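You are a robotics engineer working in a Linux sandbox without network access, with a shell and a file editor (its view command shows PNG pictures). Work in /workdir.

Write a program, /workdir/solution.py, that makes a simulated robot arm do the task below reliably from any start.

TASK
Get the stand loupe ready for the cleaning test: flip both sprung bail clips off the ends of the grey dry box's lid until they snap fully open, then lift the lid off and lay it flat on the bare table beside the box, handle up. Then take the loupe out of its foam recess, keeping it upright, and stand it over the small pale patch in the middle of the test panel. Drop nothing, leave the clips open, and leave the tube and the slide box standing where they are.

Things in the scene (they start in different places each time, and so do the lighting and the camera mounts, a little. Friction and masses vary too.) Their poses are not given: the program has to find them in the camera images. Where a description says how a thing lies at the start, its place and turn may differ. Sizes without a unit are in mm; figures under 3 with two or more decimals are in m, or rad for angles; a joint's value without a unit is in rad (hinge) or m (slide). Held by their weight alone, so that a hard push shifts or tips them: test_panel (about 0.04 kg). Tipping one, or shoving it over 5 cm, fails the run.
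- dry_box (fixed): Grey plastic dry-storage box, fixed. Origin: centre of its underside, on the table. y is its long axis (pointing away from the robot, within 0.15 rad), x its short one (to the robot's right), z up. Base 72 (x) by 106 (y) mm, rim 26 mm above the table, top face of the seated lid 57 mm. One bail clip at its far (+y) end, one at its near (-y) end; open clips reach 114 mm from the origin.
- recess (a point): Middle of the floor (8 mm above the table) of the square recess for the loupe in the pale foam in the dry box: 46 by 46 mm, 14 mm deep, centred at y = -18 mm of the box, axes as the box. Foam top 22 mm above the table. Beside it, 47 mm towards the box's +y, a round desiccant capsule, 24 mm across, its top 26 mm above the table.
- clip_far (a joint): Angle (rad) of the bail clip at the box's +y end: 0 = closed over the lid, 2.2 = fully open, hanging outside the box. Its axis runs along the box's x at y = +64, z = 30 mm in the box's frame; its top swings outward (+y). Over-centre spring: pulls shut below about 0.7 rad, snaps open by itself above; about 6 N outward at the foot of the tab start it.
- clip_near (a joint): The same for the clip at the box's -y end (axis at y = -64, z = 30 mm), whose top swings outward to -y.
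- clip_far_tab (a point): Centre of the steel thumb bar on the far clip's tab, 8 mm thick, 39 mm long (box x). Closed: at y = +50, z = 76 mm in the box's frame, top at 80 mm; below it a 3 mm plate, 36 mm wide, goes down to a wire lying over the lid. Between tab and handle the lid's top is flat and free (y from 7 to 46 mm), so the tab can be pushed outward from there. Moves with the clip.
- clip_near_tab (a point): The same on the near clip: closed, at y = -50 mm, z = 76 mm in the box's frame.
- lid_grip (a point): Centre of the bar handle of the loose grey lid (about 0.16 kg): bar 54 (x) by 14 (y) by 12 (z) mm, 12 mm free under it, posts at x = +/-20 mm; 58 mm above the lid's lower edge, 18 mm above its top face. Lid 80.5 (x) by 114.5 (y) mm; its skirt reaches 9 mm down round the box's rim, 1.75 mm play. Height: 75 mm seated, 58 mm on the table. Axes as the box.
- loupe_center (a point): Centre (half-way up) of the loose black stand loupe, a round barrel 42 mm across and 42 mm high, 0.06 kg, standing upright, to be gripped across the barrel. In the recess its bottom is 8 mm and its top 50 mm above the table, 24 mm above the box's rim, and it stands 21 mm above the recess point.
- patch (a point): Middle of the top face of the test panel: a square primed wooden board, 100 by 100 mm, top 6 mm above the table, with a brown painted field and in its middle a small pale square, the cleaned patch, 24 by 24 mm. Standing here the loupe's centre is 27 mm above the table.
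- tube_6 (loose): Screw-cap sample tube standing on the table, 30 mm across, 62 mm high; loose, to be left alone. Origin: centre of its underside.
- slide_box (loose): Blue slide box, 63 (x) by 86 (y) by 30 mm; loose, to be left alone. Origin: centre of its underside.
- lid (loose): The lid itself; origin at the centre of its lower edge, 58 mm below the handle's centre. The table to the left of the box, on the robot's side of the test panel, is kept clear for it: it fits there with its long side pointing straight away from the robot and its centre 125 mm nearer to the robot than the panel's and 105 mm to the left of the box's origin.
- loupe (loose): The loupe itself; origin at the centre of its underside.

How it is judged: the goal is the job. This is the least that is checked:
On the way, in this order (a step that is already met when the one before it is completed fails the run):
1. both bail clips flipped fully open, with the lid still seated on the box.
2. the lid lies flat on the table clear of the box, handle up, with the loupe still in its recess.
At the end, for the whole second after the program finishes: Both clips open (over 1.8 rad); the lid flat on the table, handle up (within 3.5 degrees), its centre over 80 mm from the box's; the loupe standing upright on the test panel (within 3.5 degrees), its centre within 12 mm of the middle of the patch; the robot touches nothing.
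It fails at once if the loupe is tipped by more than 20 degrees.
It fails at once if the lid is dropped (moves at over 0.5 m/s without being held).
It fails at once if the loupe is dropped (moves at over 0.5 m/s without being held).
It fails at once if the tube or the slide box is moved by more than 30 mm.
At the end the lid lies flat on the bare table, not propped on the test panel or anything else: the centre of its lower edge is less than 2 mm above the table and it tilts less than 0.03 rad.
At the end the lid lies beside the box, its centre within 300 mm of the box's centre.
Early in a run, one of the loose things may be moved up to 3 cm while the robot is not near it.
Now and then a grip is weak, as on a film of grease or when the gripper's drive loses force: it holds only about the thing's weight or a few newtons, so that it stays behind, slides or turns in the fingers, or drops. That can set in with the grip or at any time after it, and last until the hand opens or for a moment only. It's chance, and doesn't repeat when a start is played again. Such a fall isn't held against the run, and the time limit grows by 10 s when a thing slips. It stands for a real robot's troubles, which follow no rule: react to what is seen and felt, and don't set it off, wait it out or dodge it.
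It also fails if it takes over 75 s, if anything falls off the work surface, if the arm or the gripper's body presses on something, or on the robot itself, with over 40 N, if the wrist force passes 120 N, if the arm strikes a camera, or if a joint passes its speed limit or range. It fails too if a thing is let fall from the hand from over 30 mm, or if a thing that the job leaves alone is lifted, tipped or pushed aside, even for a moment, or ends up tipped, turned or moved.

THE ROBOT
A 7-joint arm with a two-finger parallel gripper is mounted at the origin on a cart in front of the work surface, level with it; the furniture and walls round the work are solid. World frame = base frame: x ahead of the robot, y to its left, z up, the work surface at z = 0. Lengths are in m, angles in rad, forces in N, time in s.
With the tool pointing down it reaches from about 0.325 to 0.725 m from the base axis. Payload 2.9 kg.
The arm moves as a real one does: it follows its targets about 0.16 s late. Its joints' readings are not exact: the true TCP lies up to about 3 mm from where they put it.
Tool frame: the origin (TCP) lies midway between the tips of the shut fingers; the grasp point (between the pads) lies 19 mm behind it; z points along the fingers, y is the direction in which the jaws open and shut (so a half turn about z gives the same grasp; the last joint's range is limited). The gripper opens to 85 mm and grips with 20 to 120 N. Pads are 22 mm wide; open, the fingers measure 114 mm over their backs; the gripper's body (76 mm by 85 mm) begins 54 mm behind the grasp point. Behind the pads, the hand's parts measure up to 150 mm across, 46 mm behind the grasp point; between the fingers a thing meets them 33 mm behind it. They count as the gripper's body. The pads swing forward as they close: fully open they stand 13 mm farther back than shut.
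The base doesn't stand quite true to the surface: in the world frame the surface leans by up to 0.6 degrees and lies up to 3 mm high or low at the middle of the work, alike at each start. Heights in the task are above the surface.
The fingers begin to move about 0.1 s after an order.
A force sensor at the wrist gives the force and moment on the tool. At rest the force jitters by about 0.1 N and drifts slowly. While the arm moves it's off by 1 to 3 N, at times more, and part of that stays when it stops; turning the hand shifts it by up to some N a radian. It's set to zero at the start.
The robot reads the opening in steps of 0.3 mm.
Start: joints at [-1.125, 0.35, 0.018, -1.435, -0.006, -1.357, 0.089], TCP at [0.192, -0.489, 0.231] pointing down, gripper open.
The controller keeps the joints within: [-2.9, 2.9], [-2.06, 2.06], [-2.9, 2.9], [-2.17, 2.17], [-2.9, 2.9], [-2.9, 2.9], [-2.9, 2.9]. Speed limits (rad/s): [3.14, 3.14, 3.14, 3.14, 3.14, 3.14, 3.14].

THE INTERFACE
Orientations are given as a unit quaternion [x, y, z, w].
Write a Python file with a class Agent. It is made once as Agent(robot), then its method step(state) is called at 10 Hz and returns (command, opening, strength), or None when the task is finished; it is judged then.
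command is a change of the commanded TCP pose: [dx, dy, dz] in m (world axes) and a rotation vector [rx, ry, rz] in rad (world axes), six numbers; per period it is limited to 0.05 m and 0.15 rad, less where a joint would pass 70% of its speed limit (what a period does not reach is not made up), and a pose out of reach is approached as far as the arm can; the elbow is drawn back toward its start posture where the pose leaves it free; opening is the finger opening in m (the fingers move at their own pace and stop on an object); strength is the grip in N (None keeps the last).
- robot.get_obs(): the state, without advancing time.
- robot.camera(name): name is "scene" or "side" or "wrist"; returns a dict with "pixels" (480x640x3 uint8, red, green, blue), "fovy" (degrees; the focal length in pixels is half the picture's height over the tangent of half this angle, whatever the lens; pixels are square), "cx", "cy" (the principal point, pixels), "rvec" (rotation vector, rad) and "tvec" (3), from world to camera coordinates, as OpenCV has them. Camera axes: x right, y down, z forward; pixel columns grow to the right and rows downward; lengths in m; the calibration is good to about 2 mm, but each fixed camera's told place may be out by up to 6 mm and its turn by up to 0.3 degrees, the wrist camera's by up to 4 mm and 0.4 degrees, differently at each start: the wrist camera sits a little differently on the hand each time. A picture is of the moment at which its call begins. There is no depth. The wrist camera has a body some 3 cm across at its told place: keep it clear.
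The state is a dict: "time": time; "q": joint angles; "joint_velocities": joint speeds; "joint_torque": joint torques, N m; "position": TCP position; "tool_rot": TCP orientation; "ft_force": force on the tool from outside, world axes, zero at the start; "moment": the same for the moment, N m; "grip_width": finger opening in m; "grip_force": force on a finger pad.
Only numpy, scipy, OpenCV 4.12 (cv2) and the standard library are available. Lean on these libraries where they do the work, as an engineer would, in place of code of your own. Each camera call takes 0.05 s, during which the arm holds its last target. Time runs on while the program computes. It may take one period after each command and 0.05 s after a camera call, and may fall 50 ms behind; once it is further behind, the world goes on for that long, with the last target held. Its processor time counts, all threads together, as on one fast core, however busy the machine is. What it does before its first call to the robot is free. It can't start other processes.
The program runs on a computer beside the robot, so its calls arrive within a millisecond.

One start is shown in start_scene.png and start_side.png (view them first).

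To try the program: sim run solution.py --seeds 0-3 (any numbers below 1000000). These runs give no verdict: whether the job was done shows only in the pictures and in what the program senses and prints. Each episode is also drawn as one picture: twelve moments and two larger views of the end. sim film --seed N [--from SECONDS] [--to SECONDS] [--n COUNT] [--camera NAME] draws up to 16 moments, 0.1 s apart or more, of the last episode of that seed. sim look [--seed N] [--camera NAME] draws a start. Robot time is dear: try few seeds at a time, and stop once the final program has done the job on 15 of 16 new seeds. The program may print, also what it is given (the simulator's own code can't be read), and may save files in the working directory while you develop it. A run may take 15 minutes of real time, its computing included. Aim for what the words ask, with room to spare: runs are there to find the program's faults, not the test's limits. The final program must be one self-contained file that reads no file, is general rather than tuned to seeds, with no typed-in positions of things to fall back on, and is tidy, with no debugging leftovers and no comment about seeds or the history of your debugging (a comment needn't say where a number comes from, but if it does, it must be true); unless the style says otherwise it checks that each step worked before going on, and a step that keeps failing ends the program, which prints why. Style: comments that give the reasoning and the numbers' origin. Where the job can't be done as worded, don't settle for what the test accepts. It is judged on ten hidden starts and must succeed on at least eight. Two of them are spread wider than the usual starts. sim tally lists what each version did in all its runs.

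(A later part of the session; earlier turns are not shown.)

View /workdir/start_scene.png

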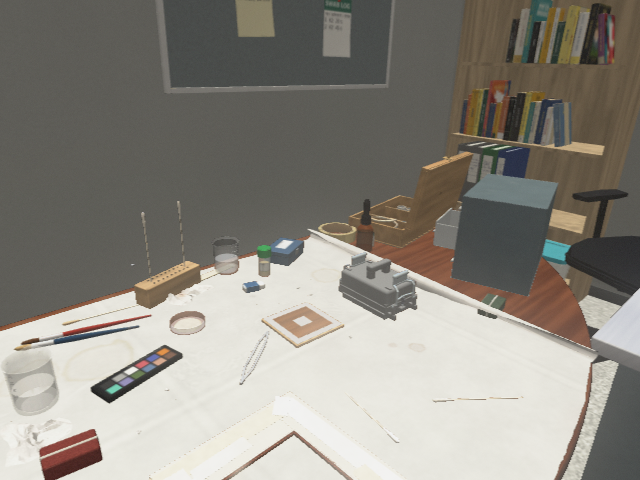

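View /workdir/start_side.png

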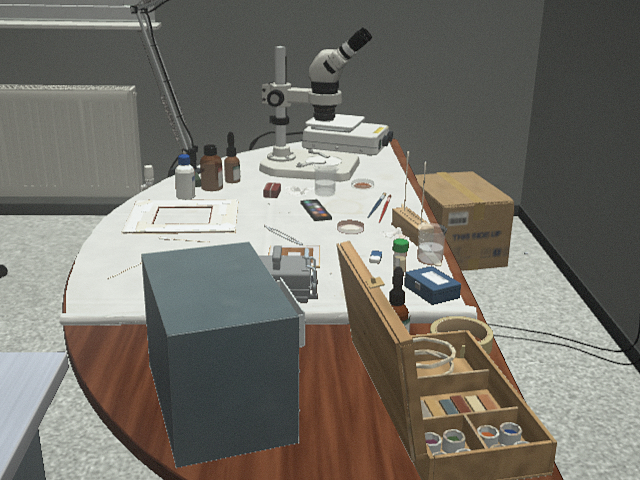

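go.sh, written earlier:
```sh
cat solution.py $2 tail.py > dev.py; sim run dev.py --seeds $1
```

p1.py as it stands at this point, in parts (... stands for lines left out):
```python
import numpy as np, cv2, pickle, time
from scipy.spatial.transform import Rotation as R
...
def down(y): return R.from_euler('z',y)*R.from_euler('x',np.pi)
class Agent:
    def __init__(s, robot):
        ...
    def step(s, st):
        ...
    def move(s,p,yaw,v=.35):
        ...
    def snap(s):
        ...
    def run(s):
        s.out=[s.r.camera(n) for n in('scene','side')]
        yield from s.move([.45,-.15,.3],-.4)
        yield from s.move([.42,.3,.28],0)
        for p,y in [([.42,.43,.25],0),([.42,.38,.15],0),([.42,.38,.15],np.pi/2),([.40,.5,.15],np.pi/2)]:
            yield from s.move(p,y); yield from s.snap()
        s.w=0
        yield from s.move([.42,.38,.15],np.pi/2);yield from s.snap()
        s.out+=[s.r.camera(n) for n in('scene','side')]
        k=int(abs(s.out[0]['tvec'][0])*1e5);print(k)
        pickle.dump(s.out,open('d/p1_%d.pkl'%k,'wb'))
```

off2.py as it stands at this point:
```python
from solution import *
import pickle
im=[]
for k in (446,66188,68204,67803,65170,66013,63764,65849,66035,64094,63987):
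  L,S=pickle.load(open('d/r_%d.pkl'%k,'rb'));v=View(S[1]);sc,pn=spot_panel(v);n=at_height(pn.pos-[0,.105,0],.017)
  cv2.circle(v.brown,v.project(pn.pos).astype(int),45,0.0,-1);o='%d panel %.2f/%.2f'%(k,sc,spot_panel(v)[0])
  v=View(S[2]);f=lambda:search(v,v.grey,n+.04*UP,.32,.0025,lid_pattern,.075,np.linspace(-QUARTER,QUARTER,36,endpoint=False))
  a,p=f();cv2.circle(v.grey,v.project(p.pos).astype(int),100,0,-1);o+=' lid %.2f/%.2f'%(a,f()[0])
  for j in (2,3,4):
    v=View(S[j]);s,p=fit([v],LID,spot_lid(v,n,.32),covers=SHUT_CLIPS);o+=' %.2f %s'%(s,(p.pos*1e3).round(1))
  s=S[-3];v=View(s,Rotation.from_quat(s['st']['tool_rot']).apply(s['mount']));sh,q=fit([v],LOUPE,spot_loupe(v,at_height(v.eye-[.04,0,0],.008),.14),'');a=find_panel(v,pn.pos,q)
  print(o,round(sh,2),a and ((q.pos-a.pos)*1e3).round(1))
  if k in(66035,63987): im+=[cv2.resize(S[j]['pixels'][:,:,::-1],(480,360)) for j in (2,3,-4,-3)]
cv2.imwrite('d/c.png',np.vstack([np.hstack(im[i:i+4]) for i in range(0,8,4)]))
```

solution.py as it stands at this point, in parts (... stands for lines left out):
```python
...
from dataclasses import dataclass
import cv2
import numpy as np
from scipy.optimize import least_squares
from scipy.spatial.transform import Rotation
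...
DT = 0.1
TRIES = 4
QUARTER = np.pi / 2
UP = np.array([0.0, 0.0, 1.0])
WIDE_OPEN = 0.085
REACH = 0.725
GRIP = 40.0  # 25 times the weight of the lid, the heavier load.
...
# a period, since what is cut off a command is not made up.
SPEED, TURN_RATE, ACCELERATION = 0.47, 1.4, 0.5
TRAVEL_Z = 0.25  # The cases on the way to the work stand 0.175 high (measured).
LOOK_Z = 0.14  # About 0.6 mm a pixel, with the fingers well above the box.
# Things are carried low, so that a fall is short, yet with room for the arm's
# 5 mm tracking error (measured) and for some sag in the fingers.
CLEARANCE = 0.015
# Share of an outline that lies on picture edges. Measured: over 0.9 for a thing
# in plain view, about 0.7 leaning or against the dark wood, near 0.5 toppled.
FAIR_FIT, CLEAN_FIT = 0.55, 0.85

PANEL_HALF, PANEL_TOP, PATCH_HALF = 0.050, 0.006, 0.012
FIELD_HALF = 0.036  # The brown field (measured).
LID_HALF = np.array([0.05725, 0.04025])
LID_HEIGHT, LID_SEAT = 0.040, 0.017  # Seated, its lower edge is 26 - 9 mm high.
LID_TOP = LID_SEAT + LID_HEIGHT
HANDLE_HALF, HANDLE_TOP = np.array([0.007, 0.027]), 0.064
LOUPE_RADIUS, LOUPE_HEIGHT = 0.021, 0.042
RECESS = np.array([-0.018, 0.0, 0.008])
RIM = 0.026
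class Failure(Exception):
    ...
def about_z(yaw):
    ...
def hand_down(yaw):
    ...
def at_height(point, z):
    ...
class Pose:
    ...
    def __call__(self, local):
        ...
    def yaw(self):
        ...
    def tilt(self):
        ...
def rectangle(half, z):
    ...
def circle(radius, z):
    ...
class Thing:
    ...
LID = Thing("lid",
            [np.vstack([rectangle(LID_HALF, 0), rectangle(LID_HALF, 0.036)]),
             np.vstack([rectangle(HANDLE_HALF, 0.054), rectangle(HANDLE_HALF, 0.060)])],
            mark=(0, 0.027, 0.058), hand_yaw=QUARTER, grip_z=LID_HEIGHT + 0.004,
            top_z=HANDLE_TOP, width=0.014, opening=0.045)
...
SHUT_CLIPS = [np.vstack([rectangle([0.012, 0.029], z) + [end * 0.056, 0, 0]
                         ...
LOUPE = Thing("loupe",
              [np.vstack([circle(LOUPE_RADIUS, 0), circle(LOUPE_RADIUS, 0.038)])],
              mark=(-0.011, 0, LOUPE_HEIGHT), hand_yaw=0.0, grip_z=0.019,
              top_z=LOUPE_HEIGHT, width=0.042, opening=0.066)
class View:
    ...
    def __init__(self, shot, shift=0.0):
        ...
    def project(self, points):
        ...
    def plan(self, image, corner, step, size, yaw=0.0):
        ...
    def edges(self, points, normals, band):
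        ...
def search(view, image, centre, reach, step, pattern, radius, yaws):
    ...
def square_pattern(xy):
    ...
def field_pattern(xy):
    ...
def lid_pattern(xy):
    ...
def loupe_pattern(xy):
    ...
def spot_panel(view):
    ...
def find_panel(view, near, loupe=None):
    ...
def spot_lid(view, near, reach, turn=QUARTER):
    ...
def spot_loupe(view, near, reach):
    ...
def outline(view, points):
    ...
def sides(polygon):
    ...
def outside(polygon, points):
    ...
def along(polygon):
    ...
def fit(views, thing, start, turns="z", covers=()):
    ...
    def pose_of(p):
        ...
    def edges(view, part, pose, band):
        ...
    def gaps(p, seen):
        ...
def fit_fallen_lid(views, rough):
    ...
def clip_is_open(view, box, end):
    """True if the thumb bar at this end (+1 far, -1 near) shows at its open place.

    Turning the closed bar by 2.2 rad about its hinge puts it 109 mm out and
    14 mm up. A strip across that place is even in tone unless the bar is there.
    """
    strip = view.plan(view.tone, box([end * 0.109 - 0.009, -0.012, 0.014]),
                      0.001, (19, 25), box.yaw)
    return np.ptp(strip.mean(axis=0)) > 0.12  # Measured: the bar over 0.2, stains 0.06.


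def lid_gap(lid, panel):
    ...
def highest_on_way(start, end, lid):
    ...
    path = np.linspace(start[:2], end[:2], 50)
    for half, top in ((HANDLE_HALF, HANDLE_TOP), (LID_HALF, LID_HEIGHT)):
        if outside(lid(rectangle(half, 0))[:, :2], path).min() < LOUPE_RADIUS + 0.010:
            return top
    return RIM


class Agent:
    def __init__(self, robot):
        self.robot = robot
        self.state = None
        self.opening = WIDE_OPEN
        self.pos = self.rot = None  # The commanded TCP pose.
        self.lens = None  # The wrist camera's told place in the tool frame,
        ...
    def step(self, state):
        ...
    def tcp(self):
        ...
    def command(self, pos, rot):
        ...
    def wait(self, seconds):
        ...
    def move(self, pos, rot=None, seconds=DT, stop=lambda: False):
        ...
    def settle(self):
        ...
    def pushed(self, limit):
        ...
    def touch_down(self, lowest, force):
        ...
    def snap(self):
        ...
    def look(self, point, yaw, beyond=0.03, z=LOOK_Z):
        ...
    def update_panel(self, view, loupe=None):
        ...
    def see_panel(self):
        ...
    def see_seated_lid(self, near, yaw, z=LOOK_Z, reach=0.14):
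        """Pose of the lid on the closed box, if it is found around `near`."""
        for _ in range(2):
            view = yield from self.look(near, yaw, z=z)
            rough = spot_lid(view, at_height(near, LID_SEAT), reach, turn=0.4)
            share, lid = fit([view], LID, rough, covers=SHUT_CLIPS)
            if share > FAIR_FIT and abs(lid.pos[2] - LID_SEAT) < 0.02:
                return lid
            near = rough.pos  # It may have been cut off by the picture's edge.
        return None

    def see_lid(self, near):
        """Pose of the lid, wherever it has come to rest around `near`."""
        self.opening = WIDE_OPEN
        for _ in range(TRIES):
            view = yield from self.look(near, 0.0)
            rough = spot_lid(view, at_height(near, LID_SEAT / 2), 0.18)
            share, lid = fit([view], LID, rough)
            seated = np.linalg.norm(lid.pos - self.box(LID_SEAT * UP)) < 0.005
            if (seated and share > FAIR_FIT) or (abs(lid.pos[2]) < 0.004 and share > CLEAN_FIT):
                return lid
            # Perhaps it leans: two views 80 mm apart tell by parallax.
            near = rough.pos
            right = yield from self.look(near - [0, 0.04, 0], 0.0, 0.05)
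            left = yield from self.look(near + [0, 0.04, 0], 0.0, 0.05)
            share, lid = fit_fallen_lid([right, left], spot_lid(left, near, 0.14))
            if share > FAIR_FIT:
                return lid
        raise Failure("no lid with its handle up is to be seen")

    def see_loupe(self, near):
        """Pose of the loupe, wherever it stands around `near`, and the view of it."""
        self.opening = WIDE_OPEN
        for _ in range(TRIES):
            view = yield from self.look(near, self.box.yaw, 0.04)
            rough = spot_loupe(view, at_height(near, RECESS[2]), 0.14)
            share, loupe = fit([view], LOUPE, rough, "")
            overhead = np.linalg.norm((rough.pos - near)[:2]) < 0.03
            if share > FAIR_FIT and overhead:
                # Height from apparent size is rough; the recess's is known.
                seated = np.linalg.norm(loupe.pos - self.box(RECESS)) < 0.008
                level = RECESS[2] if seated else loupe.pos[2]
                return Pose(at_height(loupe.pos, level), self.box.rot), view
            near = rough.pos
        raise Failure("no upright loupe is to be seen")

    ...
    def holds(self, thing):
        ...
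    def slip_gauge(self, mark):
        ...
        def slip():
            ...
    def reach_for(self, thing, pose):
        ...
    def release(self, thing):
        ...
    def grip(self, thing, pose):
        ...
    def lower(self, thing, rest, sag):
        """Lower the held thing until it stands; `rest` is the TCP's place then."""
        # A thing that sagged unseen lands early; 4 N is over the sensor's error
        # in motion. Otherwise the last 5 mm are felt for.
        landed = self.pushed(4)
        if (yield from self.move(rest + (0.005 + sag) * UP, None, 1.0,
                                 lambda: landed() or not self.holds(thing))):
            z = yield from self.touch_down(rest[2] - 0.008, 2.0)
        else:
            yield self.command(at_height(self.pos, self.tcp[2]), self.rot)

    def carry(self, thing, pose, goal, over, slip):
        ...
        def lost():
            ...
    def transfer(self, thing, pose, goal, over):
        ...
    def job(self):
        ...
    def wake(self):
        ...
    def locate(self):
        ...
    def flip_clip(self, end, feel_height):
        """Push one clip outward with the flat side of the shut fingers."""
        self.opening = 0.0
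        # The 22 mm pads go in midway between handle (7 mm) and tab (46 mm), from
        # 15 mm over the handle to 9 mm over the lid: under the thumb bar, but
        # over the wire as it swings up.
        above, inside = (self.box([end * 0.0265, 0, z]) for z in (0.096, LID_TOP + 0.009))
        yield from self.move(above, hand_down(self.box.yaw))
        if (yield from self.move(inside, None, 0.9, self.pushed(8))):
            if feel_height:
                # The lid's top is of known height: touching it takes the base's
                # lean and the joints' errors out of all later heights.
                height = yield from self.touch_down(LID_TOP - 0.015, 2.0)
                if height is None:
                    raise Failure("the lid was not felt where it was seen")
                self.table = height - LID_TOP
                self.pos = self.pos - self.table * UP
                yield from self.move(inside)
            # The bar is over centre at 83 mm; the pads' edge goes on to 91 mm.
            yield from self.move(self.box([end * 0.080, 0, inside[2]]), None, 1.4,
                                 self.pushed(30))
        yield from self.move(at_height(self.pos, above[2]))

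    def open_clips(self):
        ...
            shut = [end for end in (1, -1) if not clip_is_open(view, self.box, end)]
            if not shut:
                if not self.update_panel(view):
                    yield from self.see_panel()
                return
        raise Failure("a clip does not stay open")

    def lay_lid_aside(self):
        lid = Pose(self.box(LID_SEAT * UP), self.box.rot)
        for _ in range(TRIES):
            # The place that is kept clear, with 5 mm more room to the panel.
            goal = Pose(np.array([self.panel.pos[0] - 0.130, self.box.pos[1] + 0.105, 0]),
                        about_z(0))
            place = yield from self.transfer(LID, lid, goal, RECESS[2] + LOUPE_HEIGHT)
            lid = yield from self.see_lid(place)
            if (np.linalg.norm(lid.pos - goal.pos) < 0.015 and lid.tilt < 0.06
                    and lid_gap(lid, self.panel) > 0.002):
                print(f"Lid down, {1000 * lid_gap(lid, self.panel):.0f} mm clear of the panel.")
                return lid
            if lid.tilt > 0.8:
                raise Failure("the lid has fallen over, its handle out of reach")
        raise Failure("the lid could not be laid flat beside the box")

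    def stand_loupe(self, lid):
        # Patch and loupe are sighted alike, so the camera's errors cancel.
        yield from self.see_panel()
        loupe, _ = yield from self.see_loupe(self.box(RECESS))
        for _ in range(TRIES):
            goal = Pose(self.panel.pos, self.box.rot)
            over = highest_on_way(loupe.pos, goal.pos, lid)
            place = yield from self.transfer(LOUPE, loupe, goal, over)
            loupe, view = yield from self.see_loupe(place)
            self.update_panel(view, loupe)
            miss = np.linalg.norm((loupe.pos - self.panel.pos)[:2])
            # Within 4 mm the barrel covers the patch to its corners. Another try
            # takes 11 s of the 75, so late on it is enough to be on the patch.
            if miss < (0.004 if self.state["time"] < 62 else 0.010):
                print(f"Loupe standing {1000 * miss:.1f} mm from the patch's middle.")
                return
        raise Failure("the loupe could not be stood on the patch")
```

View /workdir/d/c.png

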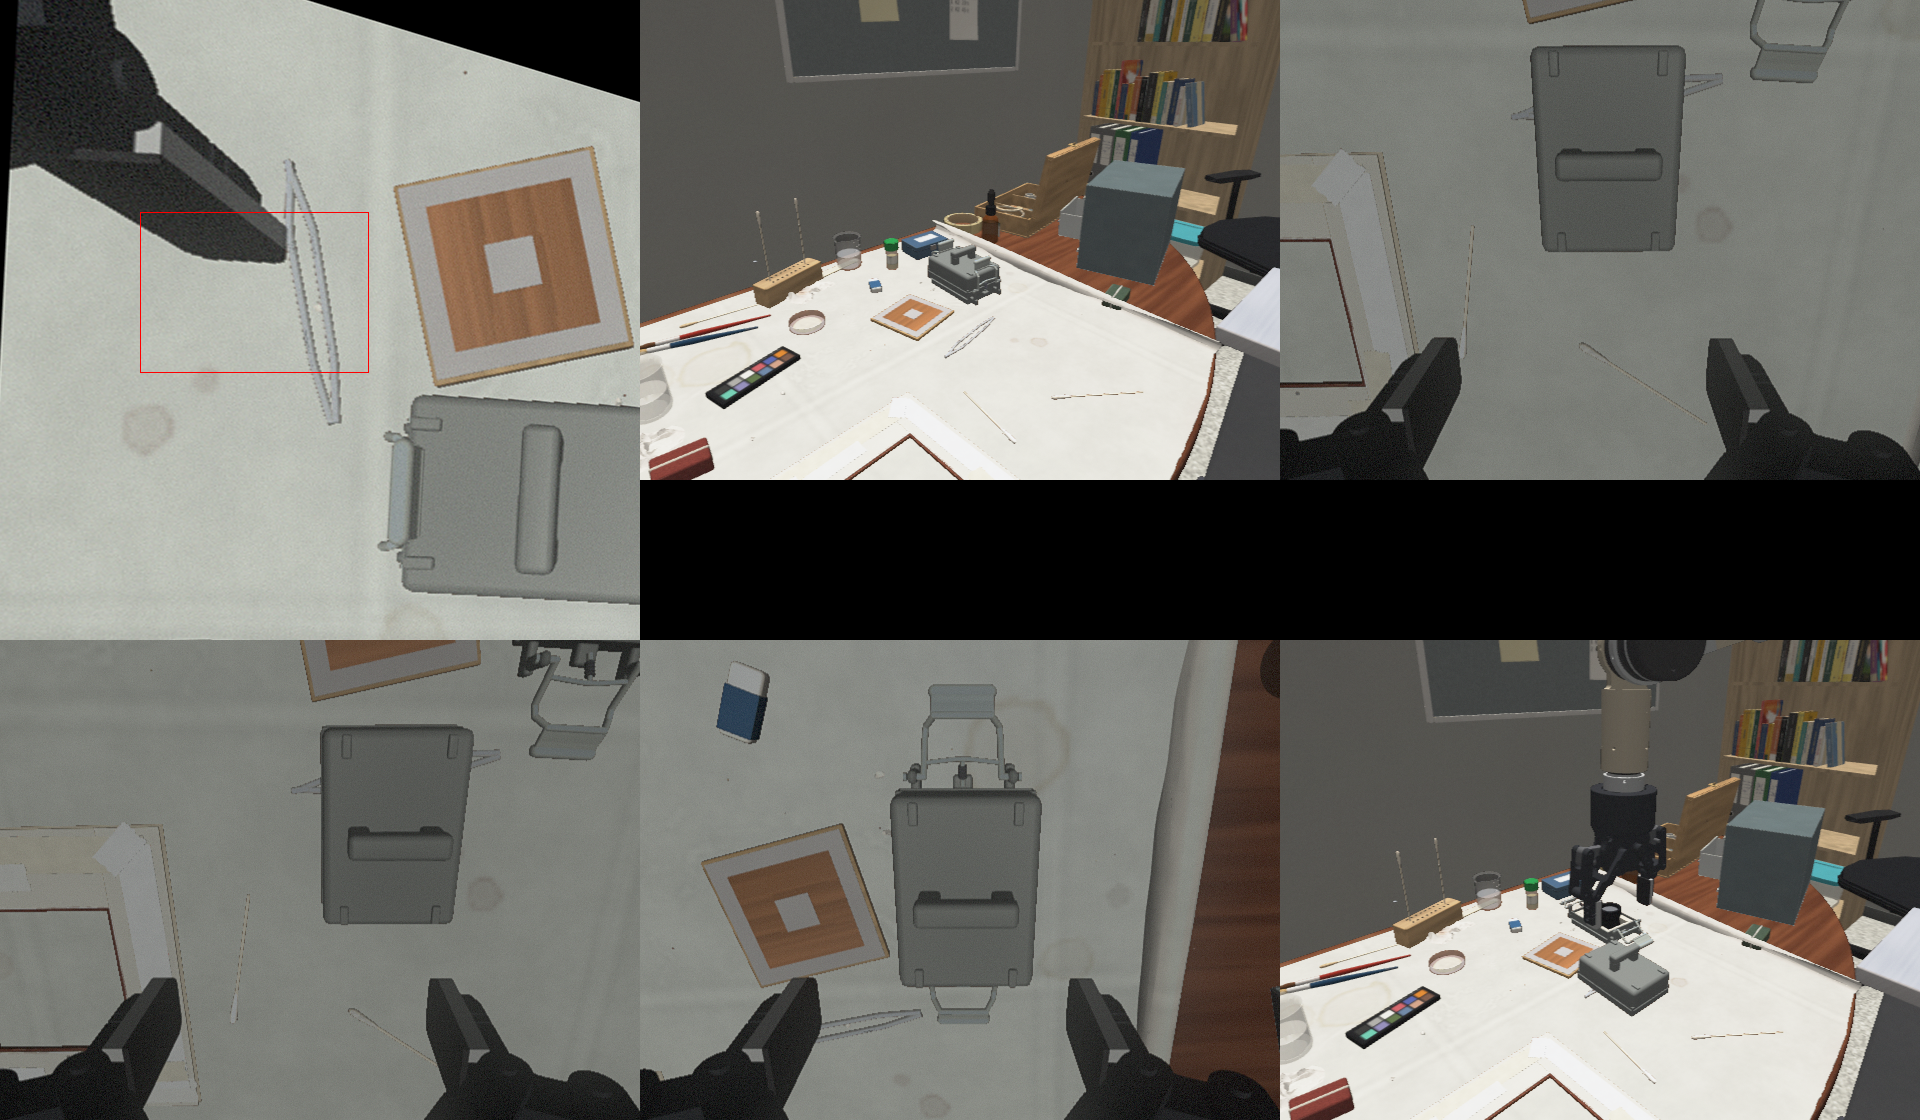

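```bash
cd /workdir; cat > mk.py <<'E'
s=open('dbg.py').read()
def rep(a,b):
    global s
    assert s.count(a)==1,a
    s=s.replace(a,b)
def between(a,b,new):
    global s
    s=s[:s.index(a)]+new+s[s.index(b):]
def save():
    open('dbg.py','w').write(s)
    open('solution.py','w').write(''.join(l for l in s.splitlines(True) if '#DBG' not in l).replace("z = yield from self.touch_down","yield from self.touch_down"))
E
python3 - <<'E'
from mk import *
rep("> 0.12  # Measured: the bar over 0.2, stains 0.06.","> 0.09  # Measured: the bar 0.17 up, stains 0.06.")
rep('''class Agent:''','''class TableMap:
    """Bare table round the place meant for the lid, on a 1 mm grid.

    Small tools may lie even there, and would prop the lid up.
    """
    STEP, SIZE = 0.001, (440, 440)

    def __init__(self, view, meant, box, panel):
        self.corner = meant - [0.28, 0.22, 0]
        # Things have sharp outlines, while stains and creases have soft ones.
        slope = cv2.magnitude(*(cv2.Sobel(view.tone, -1, dx, 1 - dx, scale=1 / 8)
                                for dx in (0, 1)))
        marks = np.uint8((slope > 0.035) | (view.tone < 0.7))
        _, labels, stats, _ = cv2.connectedComponentsWithStats(cv2.dilate(marks, None))
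        harmless = stats[:, 2:4].max(axis=1) < 14  # Specks, under 10 mm across.
        harmless[0] = True  # The unmarked sheet.
        # What lies outside the picture comes out as not bare.
        self.bare = np.uint8(view.plan(harmless[labels], self.corner, self.STEP, self.SIZE) > 0.5)
        # The box with its open clips, widened for the fingers that fetch the loupe.
        self.block(box, [0.114, 0.050])
        self.block(panel, PANEL_HALF)
        self.places = self.corner[:2] + self.STEP * np.dstack(np.indices(self.SIZE)[::-1])
        self.detour = np.linalg.norm(self.places - meant[:2], axis=2)
        # Well within reach and within 300 mm of the box, and not out by the tube.
        self.detour[(np.linalg.norm(self.places, axis=2) < 0.38)
                    | (np.linalg.norm(self.places - box.pos[:2], axis=2) > 0.28)
                    | (self.places[..., 0] > meant[0] + 0.05)] = np.inf

    def block(self, pose, half):
        cells = (pose(rectangle(half, 0)) - self.corner)[:, :2] / self.STEP
        cv2.fillConvexPoly(self.bare, np.int32(cells), 0)

    def lid_place(self):
        """The nearest place with 12 mm of bare table round the lid, or nearly so."""
        footprint = np.ones(np.int32(2 * LID_HALF[::-1] / self.STEP) + 1, np.uint8)
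        room = self.STEP * cv2.erode(cv2.distanceTransform(self.bare, cv2.DIST_L2, 5), footprint,
                                     borderType=cv2.BORDER_CONSTANT, borderValue=0)
        # A millimetre of missing room is worth 15 of detour; the lid is set down
        # to within 2 mm (measured), so under 4 mm of room is no place at all.
        cost = np.where(room > 0.004, self.detour + 15 * np.maximum(0.012 - room, 0), np.inf)
        if np.isinf(cost.min()):
            raise Failure("there is no bare place for the lid")
        return Pose(at_height(self.places.reshape(-1, 2)[cost.argmin()], 0), about_z(0))


class Agent:''')
between("    def lay_lid_aside","                print(f\"Lid down",'''    def lay_lid_aside(self):
        meant = np.array([self.panel.pos[0] - 0.125, self.box.pos[1] + 0.105, 0])
        # From this height the picture also takes in the table nearer the robot.
        view = yield from self.look(meant - [0.03, 0, 0], QUARTER, 0.05, 0.2)
        table = TableMap(view, meant, self.box, self.panel)
        lid = Pose(self.box(LID_SEAT * UP), self.box.rot)
        for _ in range(TRIES):
            goal = table.lid_place()
            print("  GOAL shift", (goal.pos - meant).round(3), meant.round(3))  #DBG
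            place = yield from self.transfer(LID, lid, goal, RECESS[2] + LOUPE_HEIGHT)
            lid = yield from self.see_lid(place)
            print("  LID off", (lid.pos - goal.pos).round(4), lid.tilt)  #DBG
            arrived = np.linalg.norm(lid.pos - goal.pos) < 0.008 and abs(lid.yaw) < 0.1
            if arrived and lid.tilt < 0.03 and lid_gap(lid, self.panel) > 0.002:
''')
rep('''            if lid.tilt > 0.8:''','''            if arrived:  # Something unseen must lie under it.
                table.block(goal, LID_HALF)
            if lid.tilt > 0.8:''')
rep('''            self.update_panel(view, loupe)
''','''            if np.linalg.norm(loupe.pos - self.panel.pos) < PANEL_HALF:
                self.update_panel(view, loupe)
''')
save()
E
cat > off3.py <<'E'
from solution import *
import pickle,glob
im=[]
def t(s,meant,box,panel):
    v=View(s,.003*UP);m=TableMap(v,np.array(meant),Pose(np.array(box),about_z(0)),Pose(np.array(panel),about_z(0)))
    a=np.uint8(np.clip(v.plan(s['pixels'][:,:,::-1],m.corner,.001,m.SIZE)*1.4,0,255));a[m.bare==0,2]=255
    try:
        g=m.lid_place();cv2.polylines(a,[np.int32((g(rectangle(LID_HALF,0))-m.corner)[:,:2]*1000)],1,(0,255,0))
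    except Failure as e: print(e)
    im.append(a[::-1])
for k,b,p in((63632,[.54,.372,0],[.53,.476,0]),(68154,[.473,.326,0],[.533,.483,0]),(64138,[.461,.365,0],[.47,.48,0])):
    d=pickle.load(open('d/p1_%d.pkl'%k,'rb'))
    for j in(2,5):t(d[j],[p[0]-.125,b[1]+.105,0],b,p)
for k,j,b,p in((64273,2,[.523,.379,0],[.5,.495,0]),(64273,4,[.523,.379,0],[.5,.495,0]),(66035,3,[.404,.373,0],[.573,.433,0]),(67500,2,[.456,.361,0],[.53,.494,0]),(446,4,[.523,.372,0],[.525,.488,0]),(67803,4,[.444,.368,0],[.519,.499,0])):
    t(pickle.load(open('d/r_%d.pkl'%k,'rb'))[1][j],[p[0]-.125,b[1]+.105,0],b,p)
cv2.imwrite('d/c.png',np.vstack([np.hstack(im[i:i+4]) for i in range(0,12,4)]))
for k,ts in {446:[33.6],66188:[45.5],68204:[46],67803:[31.2],66013:[33.3],63764:[32.6],65849:[32.5],66035:[36.3],64094:[34.2],63987:[32.6],64273:[44.3,60.4,74]}.items():
  L,S=pickle.load(open('d/r_%d.pkl'%k,'rb'))
  for tt in ts:
    s=min(S,key=lambda s:abs(s['t']-tt));v=View(s,Rotation.from_quat(s['st']['tool_rot']).apply(s['mount']))
    s0,q=fit([v],LID,spot_lid(v,at_height(v.eye-[.03,0,0],.008),.18));sh,q=fit([v],LID,q,'xyz');print(k,round(s0,2),round(sh,2),q.pos[2].round(4),q.rot.as_euler('ZYX').round(3))
E
python3 off3.py
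```

View /workdir/d/c.png

```text
446 0.97 0.97 0.0002 [-0.    -0.002  0.008]
66188 0.97 0.97 -0.0003 [ 0.003 -0.01   0.003]
68204 0.98 0.97 -0.0009 [-0.001 -0.008 -0.013]
67803 0.98 0.98 -0.0009 [ 0.429 -0.004 -0.001]
66013 0.97 0.97 -0.0005 [-0.004 -0.008 -0.012]
63764 0.97 0.97 -0.001 [ 0.004 -0.016  0.004]
65849 0.97 0.97 -0.0007 [ 0.005 -0.009  0.011]
66035 0.97 0.96 -0.0006 [-0.001 -0.004  0.011]
64094 0.98 0.98 -0.0005 [-0.    -0.004  0.011]
63987 0.98 0.98 -0.0007 [ 0.005 -0.016 -0.008]
64273 0.78 0.94 0.0032 [ 0.004 -0.061  0.01 ]
64273 0.79 0.93 0.0031 [-0.008 -0.064  0.002]
64273 0.79 0.92 0.0031 [-0.003 -0.065 -0.005]
```

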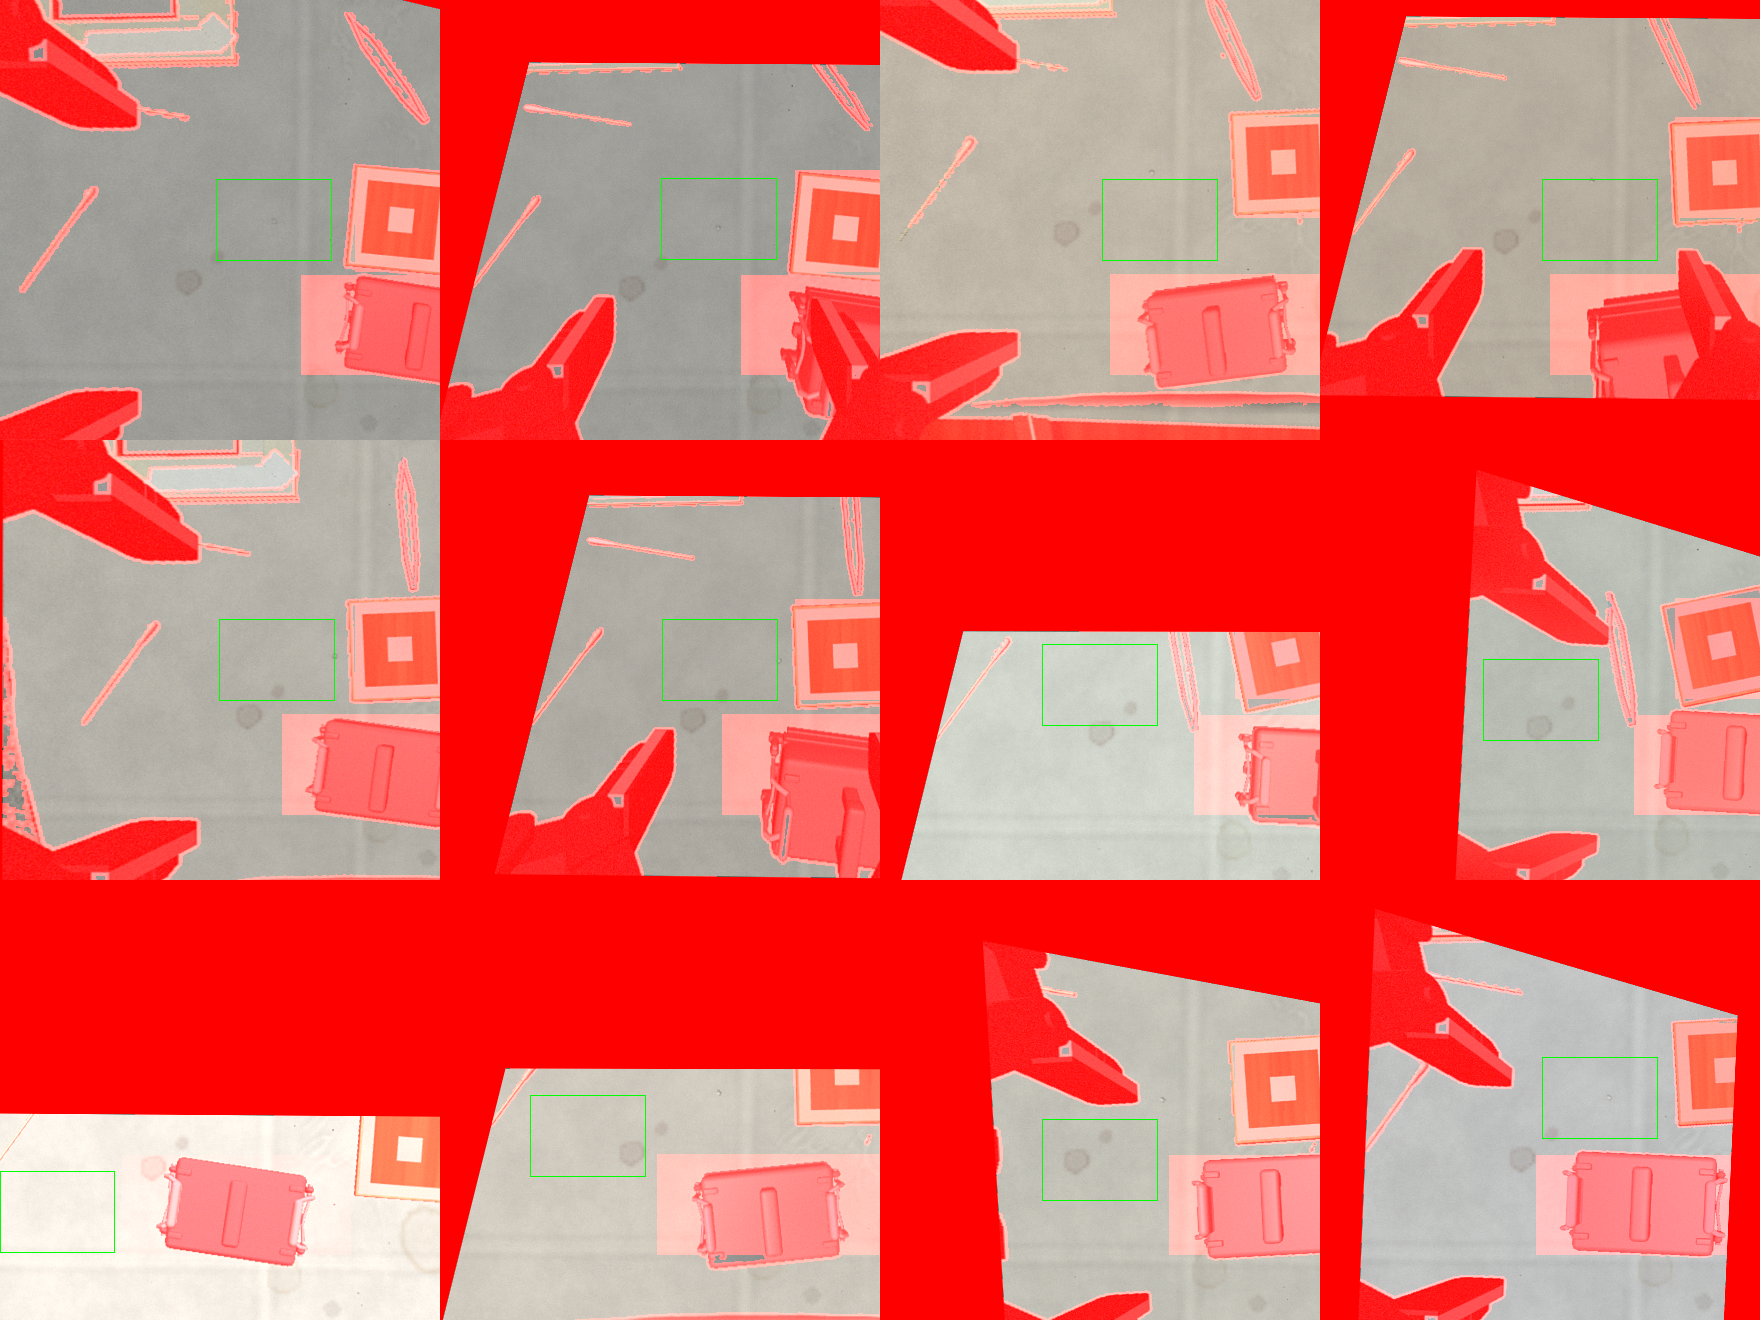

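```bash
cd /workdir; python3 - <<'E'
from mk import *
rep("slope > 0.035","slope > 0.03")
between("            seated = np.linalg.norm(lid.pos - self.box(LID_SEAT","            near = rough.pos\n            right",'''            if share > FAIR_FIT and np.linalg.norm(lid.pos - self.box(LID_SEAT * UP)) < 0.005:
                return lid
            # In plain view, handle against body gives its tilt to 0.02 (measured).
            share, lid = fit([view], LID, lid, "xyz")
            if share > CLEAN_FIT:
                return lid
            # It may lean steeply: two views 80 mm apart tell by parallax.
''')
rep('''# Share of an outline that lies on picture edges. Measured: over 0.9 for a thing
# in plain view, about 0.7 leaning or against the dark wood, near 0.5 toppled.''','''# Share of an outline that lies on picture edges. Measured: over 0.9 for a thing in
# plain view, about 0.7 leaning or against the dark wood, 0.3 to 0.5 toppled.''')
rep('''        """Pose of the loupe, wherever''','''        """Pose of the loupe, wherever''')
rep('''            # Within 4 mm the barrel covers the patch to its corners. Another try
            # takes 11 s of the 75, so late on it is enough to be on the patch.
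''','''            # Within 4 mm the barrel covers the patch to its corners. Another try
            # takes 11 s of the 75 (measured), so late on, its centre being on
            # the patch has to do.
''')
save()
E
sh go.sh 16 | grep -v "spot\|printed"; sh go.sh 27 | grep -v "spot\|printed";  sed -n '1,/^class Agent/p' solution.py; awk 'length>100' solution.py
```

```text
seed 16: ran (49.85 s)
  peaks (forces smoothed over 0.04 s; joint_speed as a share of its limit): {'wrist_N': 8.72, 'joint_speed': 0.43}
      seated 0.9132947976878613 [0.522  0.375  0.0143] -0.055988439096284905
      seated 0.9393939393939394 [0.5226 0.3753 0.0143] -0.05774053982068426
      seated 0.9471698113207547 [0.52   0.3794 0.0142] -0.056721418302743076
      mount [ 0.0034  0.0006 -0.0028] box [0.5234 0.3786 0.    ] recess [0.5054 0.3796 0.008 ]
      table -0.00285854393212695
      clip 1 0.21468806
      clip -1 0.35257006
      panel [0.5   0.495 0.006]
      GOAL shift [-0.06 -0.    0.  ] [0.375 0.484 0.   ]
      slip 26.8 0.99 (10, 29) 30.85616111755371 0.013365
      slip 27.8 1.0 (10, 29) 30.569127202033997 0.013365
      slip 29.5 1.0 (10, 29) 30.5520361661911 0.013365
      down 0.04415626798067854 0.044 [ 0.0003 -0.     -0.0008] 31.66653871536255
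      lid 34.95 0.9690402476780186 [ 0.3147  0.4823 -0.0006] -0.0006927821080861137
      LID off [ 0.0001 -0.0013 -0.0004] 0.012454301185537961
    Lid down, 69 mm clear of the panel.
      panel [0.499 0.493 0.006]
      loupe 38.25 0.9523809523809523 [0.5046 0.3795 0.0087]
      slip 41.9 0.97 (8, 30) 40.30595149146393 0.039798
      slip 42.8 0.91 (10, 30) 40.301816730061546 0.039798
      slip 44.0 0.9 (10, 30) 40.30653678579256 0.039798
      down 0.02474871827688529 0.025 [-0.0002  0.0001 -0.0003] 41.15761085995473
      loupe 48.4 1.0 [0.499  0.4939 0.0063]
      panel [0.499 0.493 0.006]
      LOUPE off [0.     0.0009 0.0003]
    Loupe standing 0.9 mm from the patch's middle.
    Done.
    log 64273 t 48.4
seed 16 drawn, picture: /workdir/pics/film_26_16.png
1 run
seed 27: ran (50.25 s)
  peaks (forces smoothed over 0.04 s; joint_speed as a share of its limit): {'wrist_N': 12.6, 'joint_speed': 0.44}
      seated 0.9324324324324325 [0.4821 0.297  0.012 ] -0.05997817567036347
      seated 0.9382239382239382 [0.4838 0.2961 0.011 ] -0.062375053879369174
      seated 0.9467680608365019 [0.4803 0.2942 0.0119] -0.058979211389924784
      mount [ 0.0006 -0.0027 -0.0056] box [0.4811 0.2969 0.    ] recess [0.4631 0.298  0.008 ]
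      table -0.0025870080200973075
      clip 1 0.2361983
      clip -1 0.28834504
      panel [0.517 0.49  0.006]
      GOAL shift [-0.042  0.003  0.   ] [0.392 0.402 0.   ]
      slip 26.7 1.0 (10, 30) 41.29474997520447 0.013068
      slip 27.6 1.0 (10, 30) 41.37672543525696 0.013068
      slip 29.1 1.0 (10, 30) 41.37699365615845 0.013068
      down 0.043613021759312705 0.044 [ 0.     -0.0002 -0.0004] 43.24285805225372
      lid 34.55 0.9688473520249221 [ 0.3494  0.4036 -0.0006] 9.667182721588204e-05
      LID off [-0.0001 -0.0012 -0.0003] 0.015328262499368195
    Lid down, 63 mm clear of the panel.
      panel [0.515 0.489 0.006]
      loupe 38.25 0.963855421686747 [0.4626 0.2979 0.0083]
      slip 41.9 0.98 (8, 31) 21.367069350817474 0.040392000000000004
      slip 42.8 0.94 (11, 30) 21.370103540830314 0.040392000000000004
      slip 44.5 0.93 (10, 30) 21.331408177502453 0.040392000000000004
      down 0.023811228729149855 0.024999999999999994 [-0.0001 -0.0001 -0.002 ] 21.55436689266935
      loupe 48.8 1.0 [0.5152 0.4898 0.0056]
      panel [0.515 0.489 0.006]
      LOUPE off [ 0.0002  0.0008 -0.0004]
    Loupe standing 0.8 mm from the patch's middle.
    Done.
    log 66449 t 48.8
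seed 27 drawn, picture: /workdir/pics/film_27_27.png
1 run
"""Open the dry box, lay its lid aside and stand the loupe on the panel's patch.

The scene camera finds the panel, which tells the arm where to look; all else is
measured with the wrist camera. The job is one generator that yields a command
per period. Each step is checked by sight or feel and is repeated if it failed.

Units are m, rad, N and s; heights are above the table. Sizes come from the task
text unless marked "measured". A thing's own frame has x along its long side
(the task's box y), so that yaw 0 means "pointing straight away from the robot".
"""
from dataclasses import dataclass

import cv2
import numpy as np
from scipy.optimize import least_squares
from scipy.spatial.transform import Rotation

cv2.setNumThreads(1)  # The time of all threads counts, so more gain nothing.

DT = 0.1
TRIES = 4
QUARTER = np.pi / 2
UP = np.array([0.0, 0.0, 1.0])
WIDE_OPEN = 0.085
REACH = 0.725
GRIP = 40.0  # 25 times the weight of the lid, the heavier load.

# Peak rates of a move: the speeds are just under the caps of 0.05 m and 0.15 rad
# a period, since what is cut off a command is not made up.
SPEED, TURN_RATE, ACCELERATION = 0.47, 1.4, 0.5
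TRAVEL_Z = 0.25  # The cases on the way to the work stand 0.175 high (measured).
LOOK_Z = 0.14  # About 0.6 mm a pixel, with the fingers well above the box.
# Things are carried low, so that a fall is short, yet with room for the arm's
# 5 mm tracking error (measured) and for some sag in the fingers.
CLEARANCE = 0.015
# Share of an outline that lies on picture edges. Measured: over 0.9 for a thing in
# plain view, about 0.7 leaning or against the dark wood, 0.3 to 0.5 toppled.
FAIR_FIT, CLEAN_FIT = 0.55, 0.85

PANEL_HALF, PANEL_TOP, PATCH_HALF = 0.050, 0.006, 0.012
FIELD_HALF = 0.036  # The brown field (measured).
LID_HALF = np.array([0.05725, 0.04025])
LID_HEIGHT, LID_SEAT = 0.040, 0.017  # Seated, its lower edge is 26 - 9 mm high.
LID_TOP = LID_SEAT + LID_HEIGHT
HANDLE_HALF, HANDLE_TOP = np.array([0.007, 0.027]), 0.064
LOUPE_RADIUS, LOUPE_HEIGHT = 0.021, 0.042
RECESS = np.array([-0.018, 0.0, 0.008])
RIM = 0.026


class Failure(Exception):
    """The job cannot go on; the text says why."""


def about_z(yaw):
    return Rotation.from_euler("z", yaw)


def hand_down(yaw):
    """Fingers down, the camera's side facing `yaw`, the jaws closing across it."""
    return Rotation.from_euler("xz", [np.pi, yaw])


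def at_height(point, z):
    return np.r_[point[:2], z]


@dataclass
class Pose:
    pos: np.ndarray
    rot: Rotation

    def __call__(self, local):
        return self.pos + self.rot.apply(local)

    @property
    def yaw(self):
        return self.rot.as_euler("ZYX")[0]

    @property
    def tilt(self):
        return np.arccos(min(1.0, self.rot.apply(UP)[2]))


def rectangle(half, z):
    return np.c_[np.array([[1, 1], [-1, 1], [-1, -1], [1, -1]]) * half, [z] * 4]


def circle(radius, z):
    angles = np.linspace(0, 2 * np.pi, 40, endpoint=False)
    return np.c_[radius * np.cos(angles), radius * np.sin(angles), [z] * 40]


@dataclass
class Thing:
    """How a thing looks and is handled, in its own frame (origin underneath)."""
    name: str
    parts: list  # Convex parts, each as the points whose hull it is.
    mark: tuple  # A feature that the wrist camera sees while it is held.
    hand_yaw: float
    grip_z: float  # Where the TCP goes,
    top_z: float  # and the highest point that the fingers must clear.
    width: float
    opening: float


# Both things have rounded shoulders: their outlines fit those of sharp-edged
# bodies 4 mm lower (measured).
#
# The fingertips stop 4 mm over the lid, which puts the whole bar on the pads.
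LID = Thing("lid",
            [np.vstack([rectangle(LID_HALF, 0), rectangle(LID_HALF, 0.036)]),
             np.vstack([rectangle(HANDLE_HALF, 0.054), rectangle(HANDLE_HALF, 0.060)])],
            mark=(0, 0.027, 0.058), hand_yaw=QUARTER, grip_z=LID_HEIGHT + 0.004,
            top_z=HANDLE_TOP, width=0.014, opening=0.045)
# What the shut clips hide of the lid: their bars and wires, with 4 mm to spare.
SHUT_CLIPS = [np.vstack([rectangle([0.012, 0.029], z) + [end * 0.056, 0, 0]
                         for z in (0.03, 0.06)]) for end in (1, -1)]
# The jaws close across the box, away from capsule and hinges. Opened this far
# the pads stand back, so a TCP 1 mm over the rim is the deepest safe grip.
LOUPE = Thing("loupe",
              [np.vstack([circle(LOUPE_RADIUS, 0), circle(LOUPE_RADIUS, 0.038)])],
              mark=(-0.011, 0, LOUPE_HEIGHT), hand_yaw=0.0, grip_z=0.019,
              top_z=LOUPE_HEIGHT, width=0.042, opening=0.066)


# ------------------------------------------------------------------- seeing

class View:
    """One picture with its geometry; `shift` corrects the camera's told place."""

    def __init__(self, shot, shift=0.0):
        rgb = cv2.GaussianBlur(shot["pixels"].astype(np.float32), (3, 3), 0)
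        focal = len(rgb) / 2 / np.tan(np.radians(shot["fovy"]) / 2)
        lens = np.array([[focal, 0, shot["cx"]], [0, focal, shot["cy"]], [0, 0, 1]])
        turn = Rotation.from_rotvec(shot["rvec"]).as_matrix()
        self.matrix = lens @ turn
        self.eye = -turn.T @ shot["tvec"] + shift
        # Colours are taken relative to the pale sheet on the table, which fills
        # the brighter part of each picture, so that the lighting drops out.
        sample = rgb[::8, ::8].reshape(-1, 3)
        ranked = sample[np.argsort(sample[:, 1])]
        sheet = np.median(ranked[int(0.7 * len(ranked)):int(0.9 * len(ranked))], axis=0)
        r, g, b = cv2.split(rgb / sheet)
        self.tone = (r + g + b) / 3
        # How far a pixel is like lid, loupe and field. Measured tones: the lid
        # 0.55 to 0.8, the loupe and the fingers under 0.25.
        neutral = (np.abs(r - b) < 0.3 * self.tone) & (self.tone > 0.25)
        self.grey = np.clip(1 - self.tone, 0, 0.3) * neutral
        self.black = np.clip(0.45 - cv2.max(r, b), 0, 0.3)
        self.brown = np.clip((r - b) / (r + 0.05), 0, 0.45)

    def project(self, points):
        rays = (points - self.eye) @ self.matrix.T
        return rays[..., :2] / rays[..., 2:]

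    def plan(self, image, corner, step, size, yaw=0.0):
        """`image` resampled on a level grid that starts at the point `corner`."""
        grid = np.c_[step * about_z(yaw).as_matrix()[:, :2], corner - self.eye]
        return cv2.warpPerspective(np.float32(image), self.matrix @ grid, size,
                                   flags=cv2.WARP_INVERSE_MAP | cv2.INTER_LINEAR)

    def edges(self, points, normals, band):
        """The steepest brightening within `band` pixels of each point, along its normal.

        Returns where it is, to a fraction of a pixel, and whether it stands out
        from the noise. Rounded rims are shaded, so this works for any lid colour.
        """
        steps = np.arange(-band - 2, band + 3)
        lines = np.float32(points[:, None] + steps[:, None] * normals[:, None])
        slope = np.gradient(cv2.remap(self.tone, lines, None, cv2.INTER_LINEAR,
                                      borderMode=cv2.BORDER_REPLICATE), axis=1)
        best = slope[:, 2:-2].argmax(axis=1) + 2
        before, peak, after = (slope[np.arange(len(best)), best + i] for i in (-1, 0, 1))
        vertex = 0.5 * (after - before) / np.maximum(2 * peak - before - after, 1e-6)
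        offset = steps[best] + np.clip(vertex, -1, 1)
        return points + offset[:, None] * normals, peak > 0.025


def search(view, image, centre, reach, step, pattern, radius, yaws):
    """Best normalised correlation of a flat pattern with a plan view of `image`.

    `pattern` gives the depth of points inside the shape (negative outside).
    Returns the score and the pose, at the height of `centre`.
    """
    corner = centre - [reach, reach, 0]
    plan = view.plan(image, corner, step, (round(2 * reach / step),) * 2)
    plan[::2] += 0.05  # Faint stripes: blank areas would otherwise score 0 / 0.
    n = round(radius / step)
    grid = np.stack(np.meshgrid(*[np.arange(-n, n + 1) * step] * 2), axis=-1)
    found = []
    for yaw in yaws:
        depth = pattern(grid @ about_z(yaw).as_matrix()[:2, :2])
        template = np.float32(np.clip(depth / step + 0.5, 0, 1))
        _, score, _, cell = cv2.minMaxLoc(
            cv2.matchTemplate(plan, template, cv2.TM_CCOEFF_NORMED))
        found.append((score, Pose(corner + step * np.r_[np.add(cell, n), 0], about_z(yaw))))
    return max(found, key=lambda match: match[0])


def square_pattern(xy):
    return FIELD_HALF - np.abs(xy).max(axis=-1)


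def field_pattern(xy):
    return np.minimum(square_pattern(xy), np.abs(xy).max(axis=-1) - PATCH_HALF)


def lid_pattern(xy):
    return (LID_HALF - np.abs(xy)).min(axis=-1)


def loupe_pattern(xy):
    out = np.linalg.norm(xy, axis=-1)
    return np.minimum(LOUPE_RADIUS - out, out - 0.014)  # Lens radius (measured).


def spot_panel(view):
    """The panel anywhere within the arm's reach, to a centimetre or two."""
    return search(view, view.brown, PANEL_TOP * UP, 0.85, 0.003, field_pattern, 0.046,
                  np.linspace(0, QUARTER, 8, endpoint=False))


def find_panel(view, near, loupe=None):
    """The panel to a millimetre or two, or None if it is not in plain view."""
    brown, pattern = view.brown.copy(), field_pattern
    if loupe is not None:
        # The loupe hides the patch: paint it over and go by the field's border.
        hidden = np.int32(outline(view, loupe(LOUPE.parts[0])))
        brown, pattern = cv2.fillConvexPoly(brown, hidden, 0.45), square_pattern
    score, pose = search(view, brown, near, 0.11, 0.001, pattern, 0.046,
                         np.linspace(0, QUARTER, 24, endpoint=False))
    return pose if score > 0.65 else None


def spot_lid(view, near, reach, turn=QUARTER):
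    """Rough pose of the lid, supposing that it lies at the height of `near`."""
    _, top = search(view, view.grey, near + LID_HEIGHT * UP, reach, 0.0025, lid_pattern,
                    0.075, np.arange(-turn, turn, 0.08))
    return Pose(top.pos - LID_HEIGHT * UP, top.rot)


def spot_loupe(view, near, reach):
    """Rough pose of the loupe, supposing that it stands at the height of `near`."""
    _, top = search(view, view.black, near + LOUPE_HEIGHT * UP, reach, 0.001,
                    loupe_pattern, 0.027, [0.0])
    return Pose(top.pos - LOUPE_HEIGHT * UP, top.rot)


def outline(view, points):
    pixels = view.project(points)
    return pixels[cv2.convexHull(np.float32(pixels), returnPoints=False)[:, 0]]


def sides(polygon):
    """Vectors, lengths and outward normals of an anticlockwise polygon's sides."""
    vectors = np.roll(polygon, -1, axis=0) - polygon
    lengths = np.linalg.norm(vectors, axis=1)
    return vectors, lengths, vectors[:, ::-1] * [1, -1] / lengths[:, None]


def outside(polygon, points):
    """Signed distance of points from a convex polygon (too small off its corners)."""
    normals = sides(polygon)[2]
    return (points @ normals.T - (polygon * normals).sum(axis=1)).max(axis=1)


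def along(polygon):
    """Points every 3 pixels round a polygon, and their outward normals."""
    vectors, lengths, normals = sides(polygon)
    ends = np.cumsum(lengths)
    run = np.arange(0, ends[-1], 3)
    i = np.searchsorted(ends, run)
    return polygon[i] + vectors[i] * (1 - (ends[i] - run) / lengths[i])[:, None], normals[i]


def fit(views, thing, start, turns="z", covers=()):
    """Refine a pose until the outlines of the thing's parts lie on picture edges.

    Its place is free (height follows from apparent size), and so is its turn
    about the axes in `turns`. `covers` are convex bodies that hide some of it.
    Returns the share of the outlines that has an edge on it, and the pose.
    """
    axes = np.eye(3)[["xyz".index(axis) for axis in turns]]

    def pose_of(p):
        return Pose(start.pos + p[:3], Rotation.from_rotvec(p[3:] @ axes) * start.rot)

    def edges(view, part, pose, band):
        points, normals = along(outline(view, pose(part)))
        for cover in covers:
            visible = outside(outline(view, pose(cover)), points) > 0
            points, normals = points[visible], normals[visible]
        found, clear = view.edges(points, normals, band)
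        return view, part, found[clear], len(points)

    def gaps(p, seen):
        pose = pose_of(p)
        return np.concatenate([outside(outline(view, pose(part)), found)
                               for view, part, found, _ in seen])

    p = np.zeros(3 + len(turns))
    limit = np.r_[[0.06] * 3, [0.7] * len(turns)]  # Keeps it in front of the camera.
    for band in (14, 7, 3):  # Pixels: clutter is shut out as the fit closes in.
        seen = [edges(view, part, pose_of(p), band) for view in views for part in thing.parts]
        if len(gaps(p, seen)) < 20:
            return 0.0, start
        p = least_squares(gaps, p, args=(seen,), bounds=(-limit, limit), loss="cauchy",
                          f_scale=band / 5, x_scale="jac", max_nfev=15).x
    return np.sum(np.abs(gaps(p, seen)) < 2) / sum(count for *_, count in seen), pose_of(p)


def fit_fallen_lid(views, rough):
    """Full pose of a lid that may lean on something: the best of several starts."""
    leans = [(0, 0), (0.3, 0), (-0.3, 0), (0.6, 0), (-0.6, 0), (0, 0.3), (0, -0.3)]
    middle = rough(LID_HEIGHT / 2 * UP)
    fits = []
    for lean in leans:
        rot = rough.rot * Rotation.from_euler("xy", lean)
        fits.append(fit(views, LID, Pose(middle - rot.apply(LID_HEIGHT / 2 * UP), rot), "xyz"))
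    return fit(views, LID, max(fits, key=lambda result: result[0])[1], "xyz")


def clip_is_open(view, box, end):
    """True if the thumb bar at this end (+1 far, -1 near) shows at its open place.

    Turning the closed bar by 2.2 rad about its hinge puts it 109 mm out and
    14 mm up. A strip across that place is even in tone unless the bar is there.
    """
    strip = view.plan(view.tone, box([end * 0.109 - 0.009, -0.012, 0.014]),
                      0.001, (19, 25), box.yaw)
    return np.ptp(strip.mean(axis=0)) > 0.09  # Measured: the bar 0.17 up, stains 0.06.


def lid_gap(lid, panel):
    """Gap between the footprints of lid and panel; negative if they overlap."""
    a, b = lid(rectangle(LID_HALF, 0))[:, :2], panel(rectangle(PANEL_HALF, 0))[:, :2]
    return min(outside(a, b).min(), outside(b, a).min())


def highest_on_way(start, end, lid):
    """Top of the tallest thing within 10 mm of the loupe as it is carried."""
    path = np.linspace(start[:2], end[:2], 50)
    for half, top in ((HANDLE_HALF, HANDLE_TOP), (LID_HALF, LID_HEIGHT)):
        if outside(lid(rectangle(half, 0))[:, :2], path).min() < LOUPE_RADIUS + 0.010:
            return top
    return RIM


class TableMap:
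    """Bare table round the place meant for the lid, on a 1 mm grid.

    Small tools may lie even there, and would prop the lid up.
    """
    STEP, SIZE = 0.001, (440, 440)

    def __init__(self, view, meant, box, panel):
        self.corner = meant - [0.28, 0.22, 0]
        # Things have sharp outlines, while stains and creases have soft ones.
        slope = cv2.magnitude(*(cv2.Sobel(view.tone, -1, dx, 1 - dx, scale=1 / 8)
                                for dx in (0, 1)))
        marks = np.uint8((slope > 0.03) | (view.tone < 0.7))
        _, labels, stats, _ = cv2.connectedComponentsWithStats(cv2.dilate(marks, None))
        harmless = stats[:, 2:4].max(axis=1) < 14  # Specks, under 10 mm across.
        harmless[0] = True  # The unmarked sheet.
        # What lies outside the picture comes out as not bare.
        self.bare = np.uint8(view.plan(harmless[labels], self.corner, self.STEP, self.SIZE) > 0.5)
        # The box with its open clips, widened for the fingers that fetch the loupe.
        self.block(box, [0.114, 0.050])
        self.block(panel, PANEL_HALF)
        self.places = self.corner[:2] + self.STEP * np.dstack(np.indices(self.SIZE)[::-1])
        self.detour = np.linalg.norm(self.places - meant[:2], axis=2)
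        # Well within reach and within 300 mm of the box, and not out by the tube.
        self.detour[(np.linalg.norm(self.places, axis=2) < 0.38)
                    | (np.linalg.norm(self.places - box.pos[:2], axis=2) > 0.28)
                    | (self.places[..., 0] > meant[0] + 0.05)] = np.inf

    def block(self, pose, half):
        cells = (pose(rectangle(half, 0)) - self.corner)[:, :2] / self.STEP
        cv2.fillConvexPoly(self.bare, np.int32(cells), 0)

    def lid_place(self):
        """The nearest place with 12 mm of bare table round the lid, or nearly so."""
        footprint = np.ones(np.int32(2 * LID_HALF[::-1] / self.STEP) + 1, np.uint8)
        room = self.STEP * cv2.erode(cv2.distanceTransform(self.bare, cv2.DIST_L2, 5), footprint,
                                     borderType=cv2.BORDER_CONSTANT, borderValue=0)
        # A millimetre of missing room is worth 15 of detour; the lid is set down
        # to within 2 mm (measured), so under 4 mm of room is no place at all.
        cost = np.where(room > 0.004, self.detour + 15 * np.maximum(0.012 - room, 0), np.inf)
        if np.isinf(cost.min()):
            raise Failure("there is no bare place for the lid")
        return Pose(at_height(self.places.reshape(-1, 2)[cost.argmin()], 0), about_z(0))


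class Agent:
```

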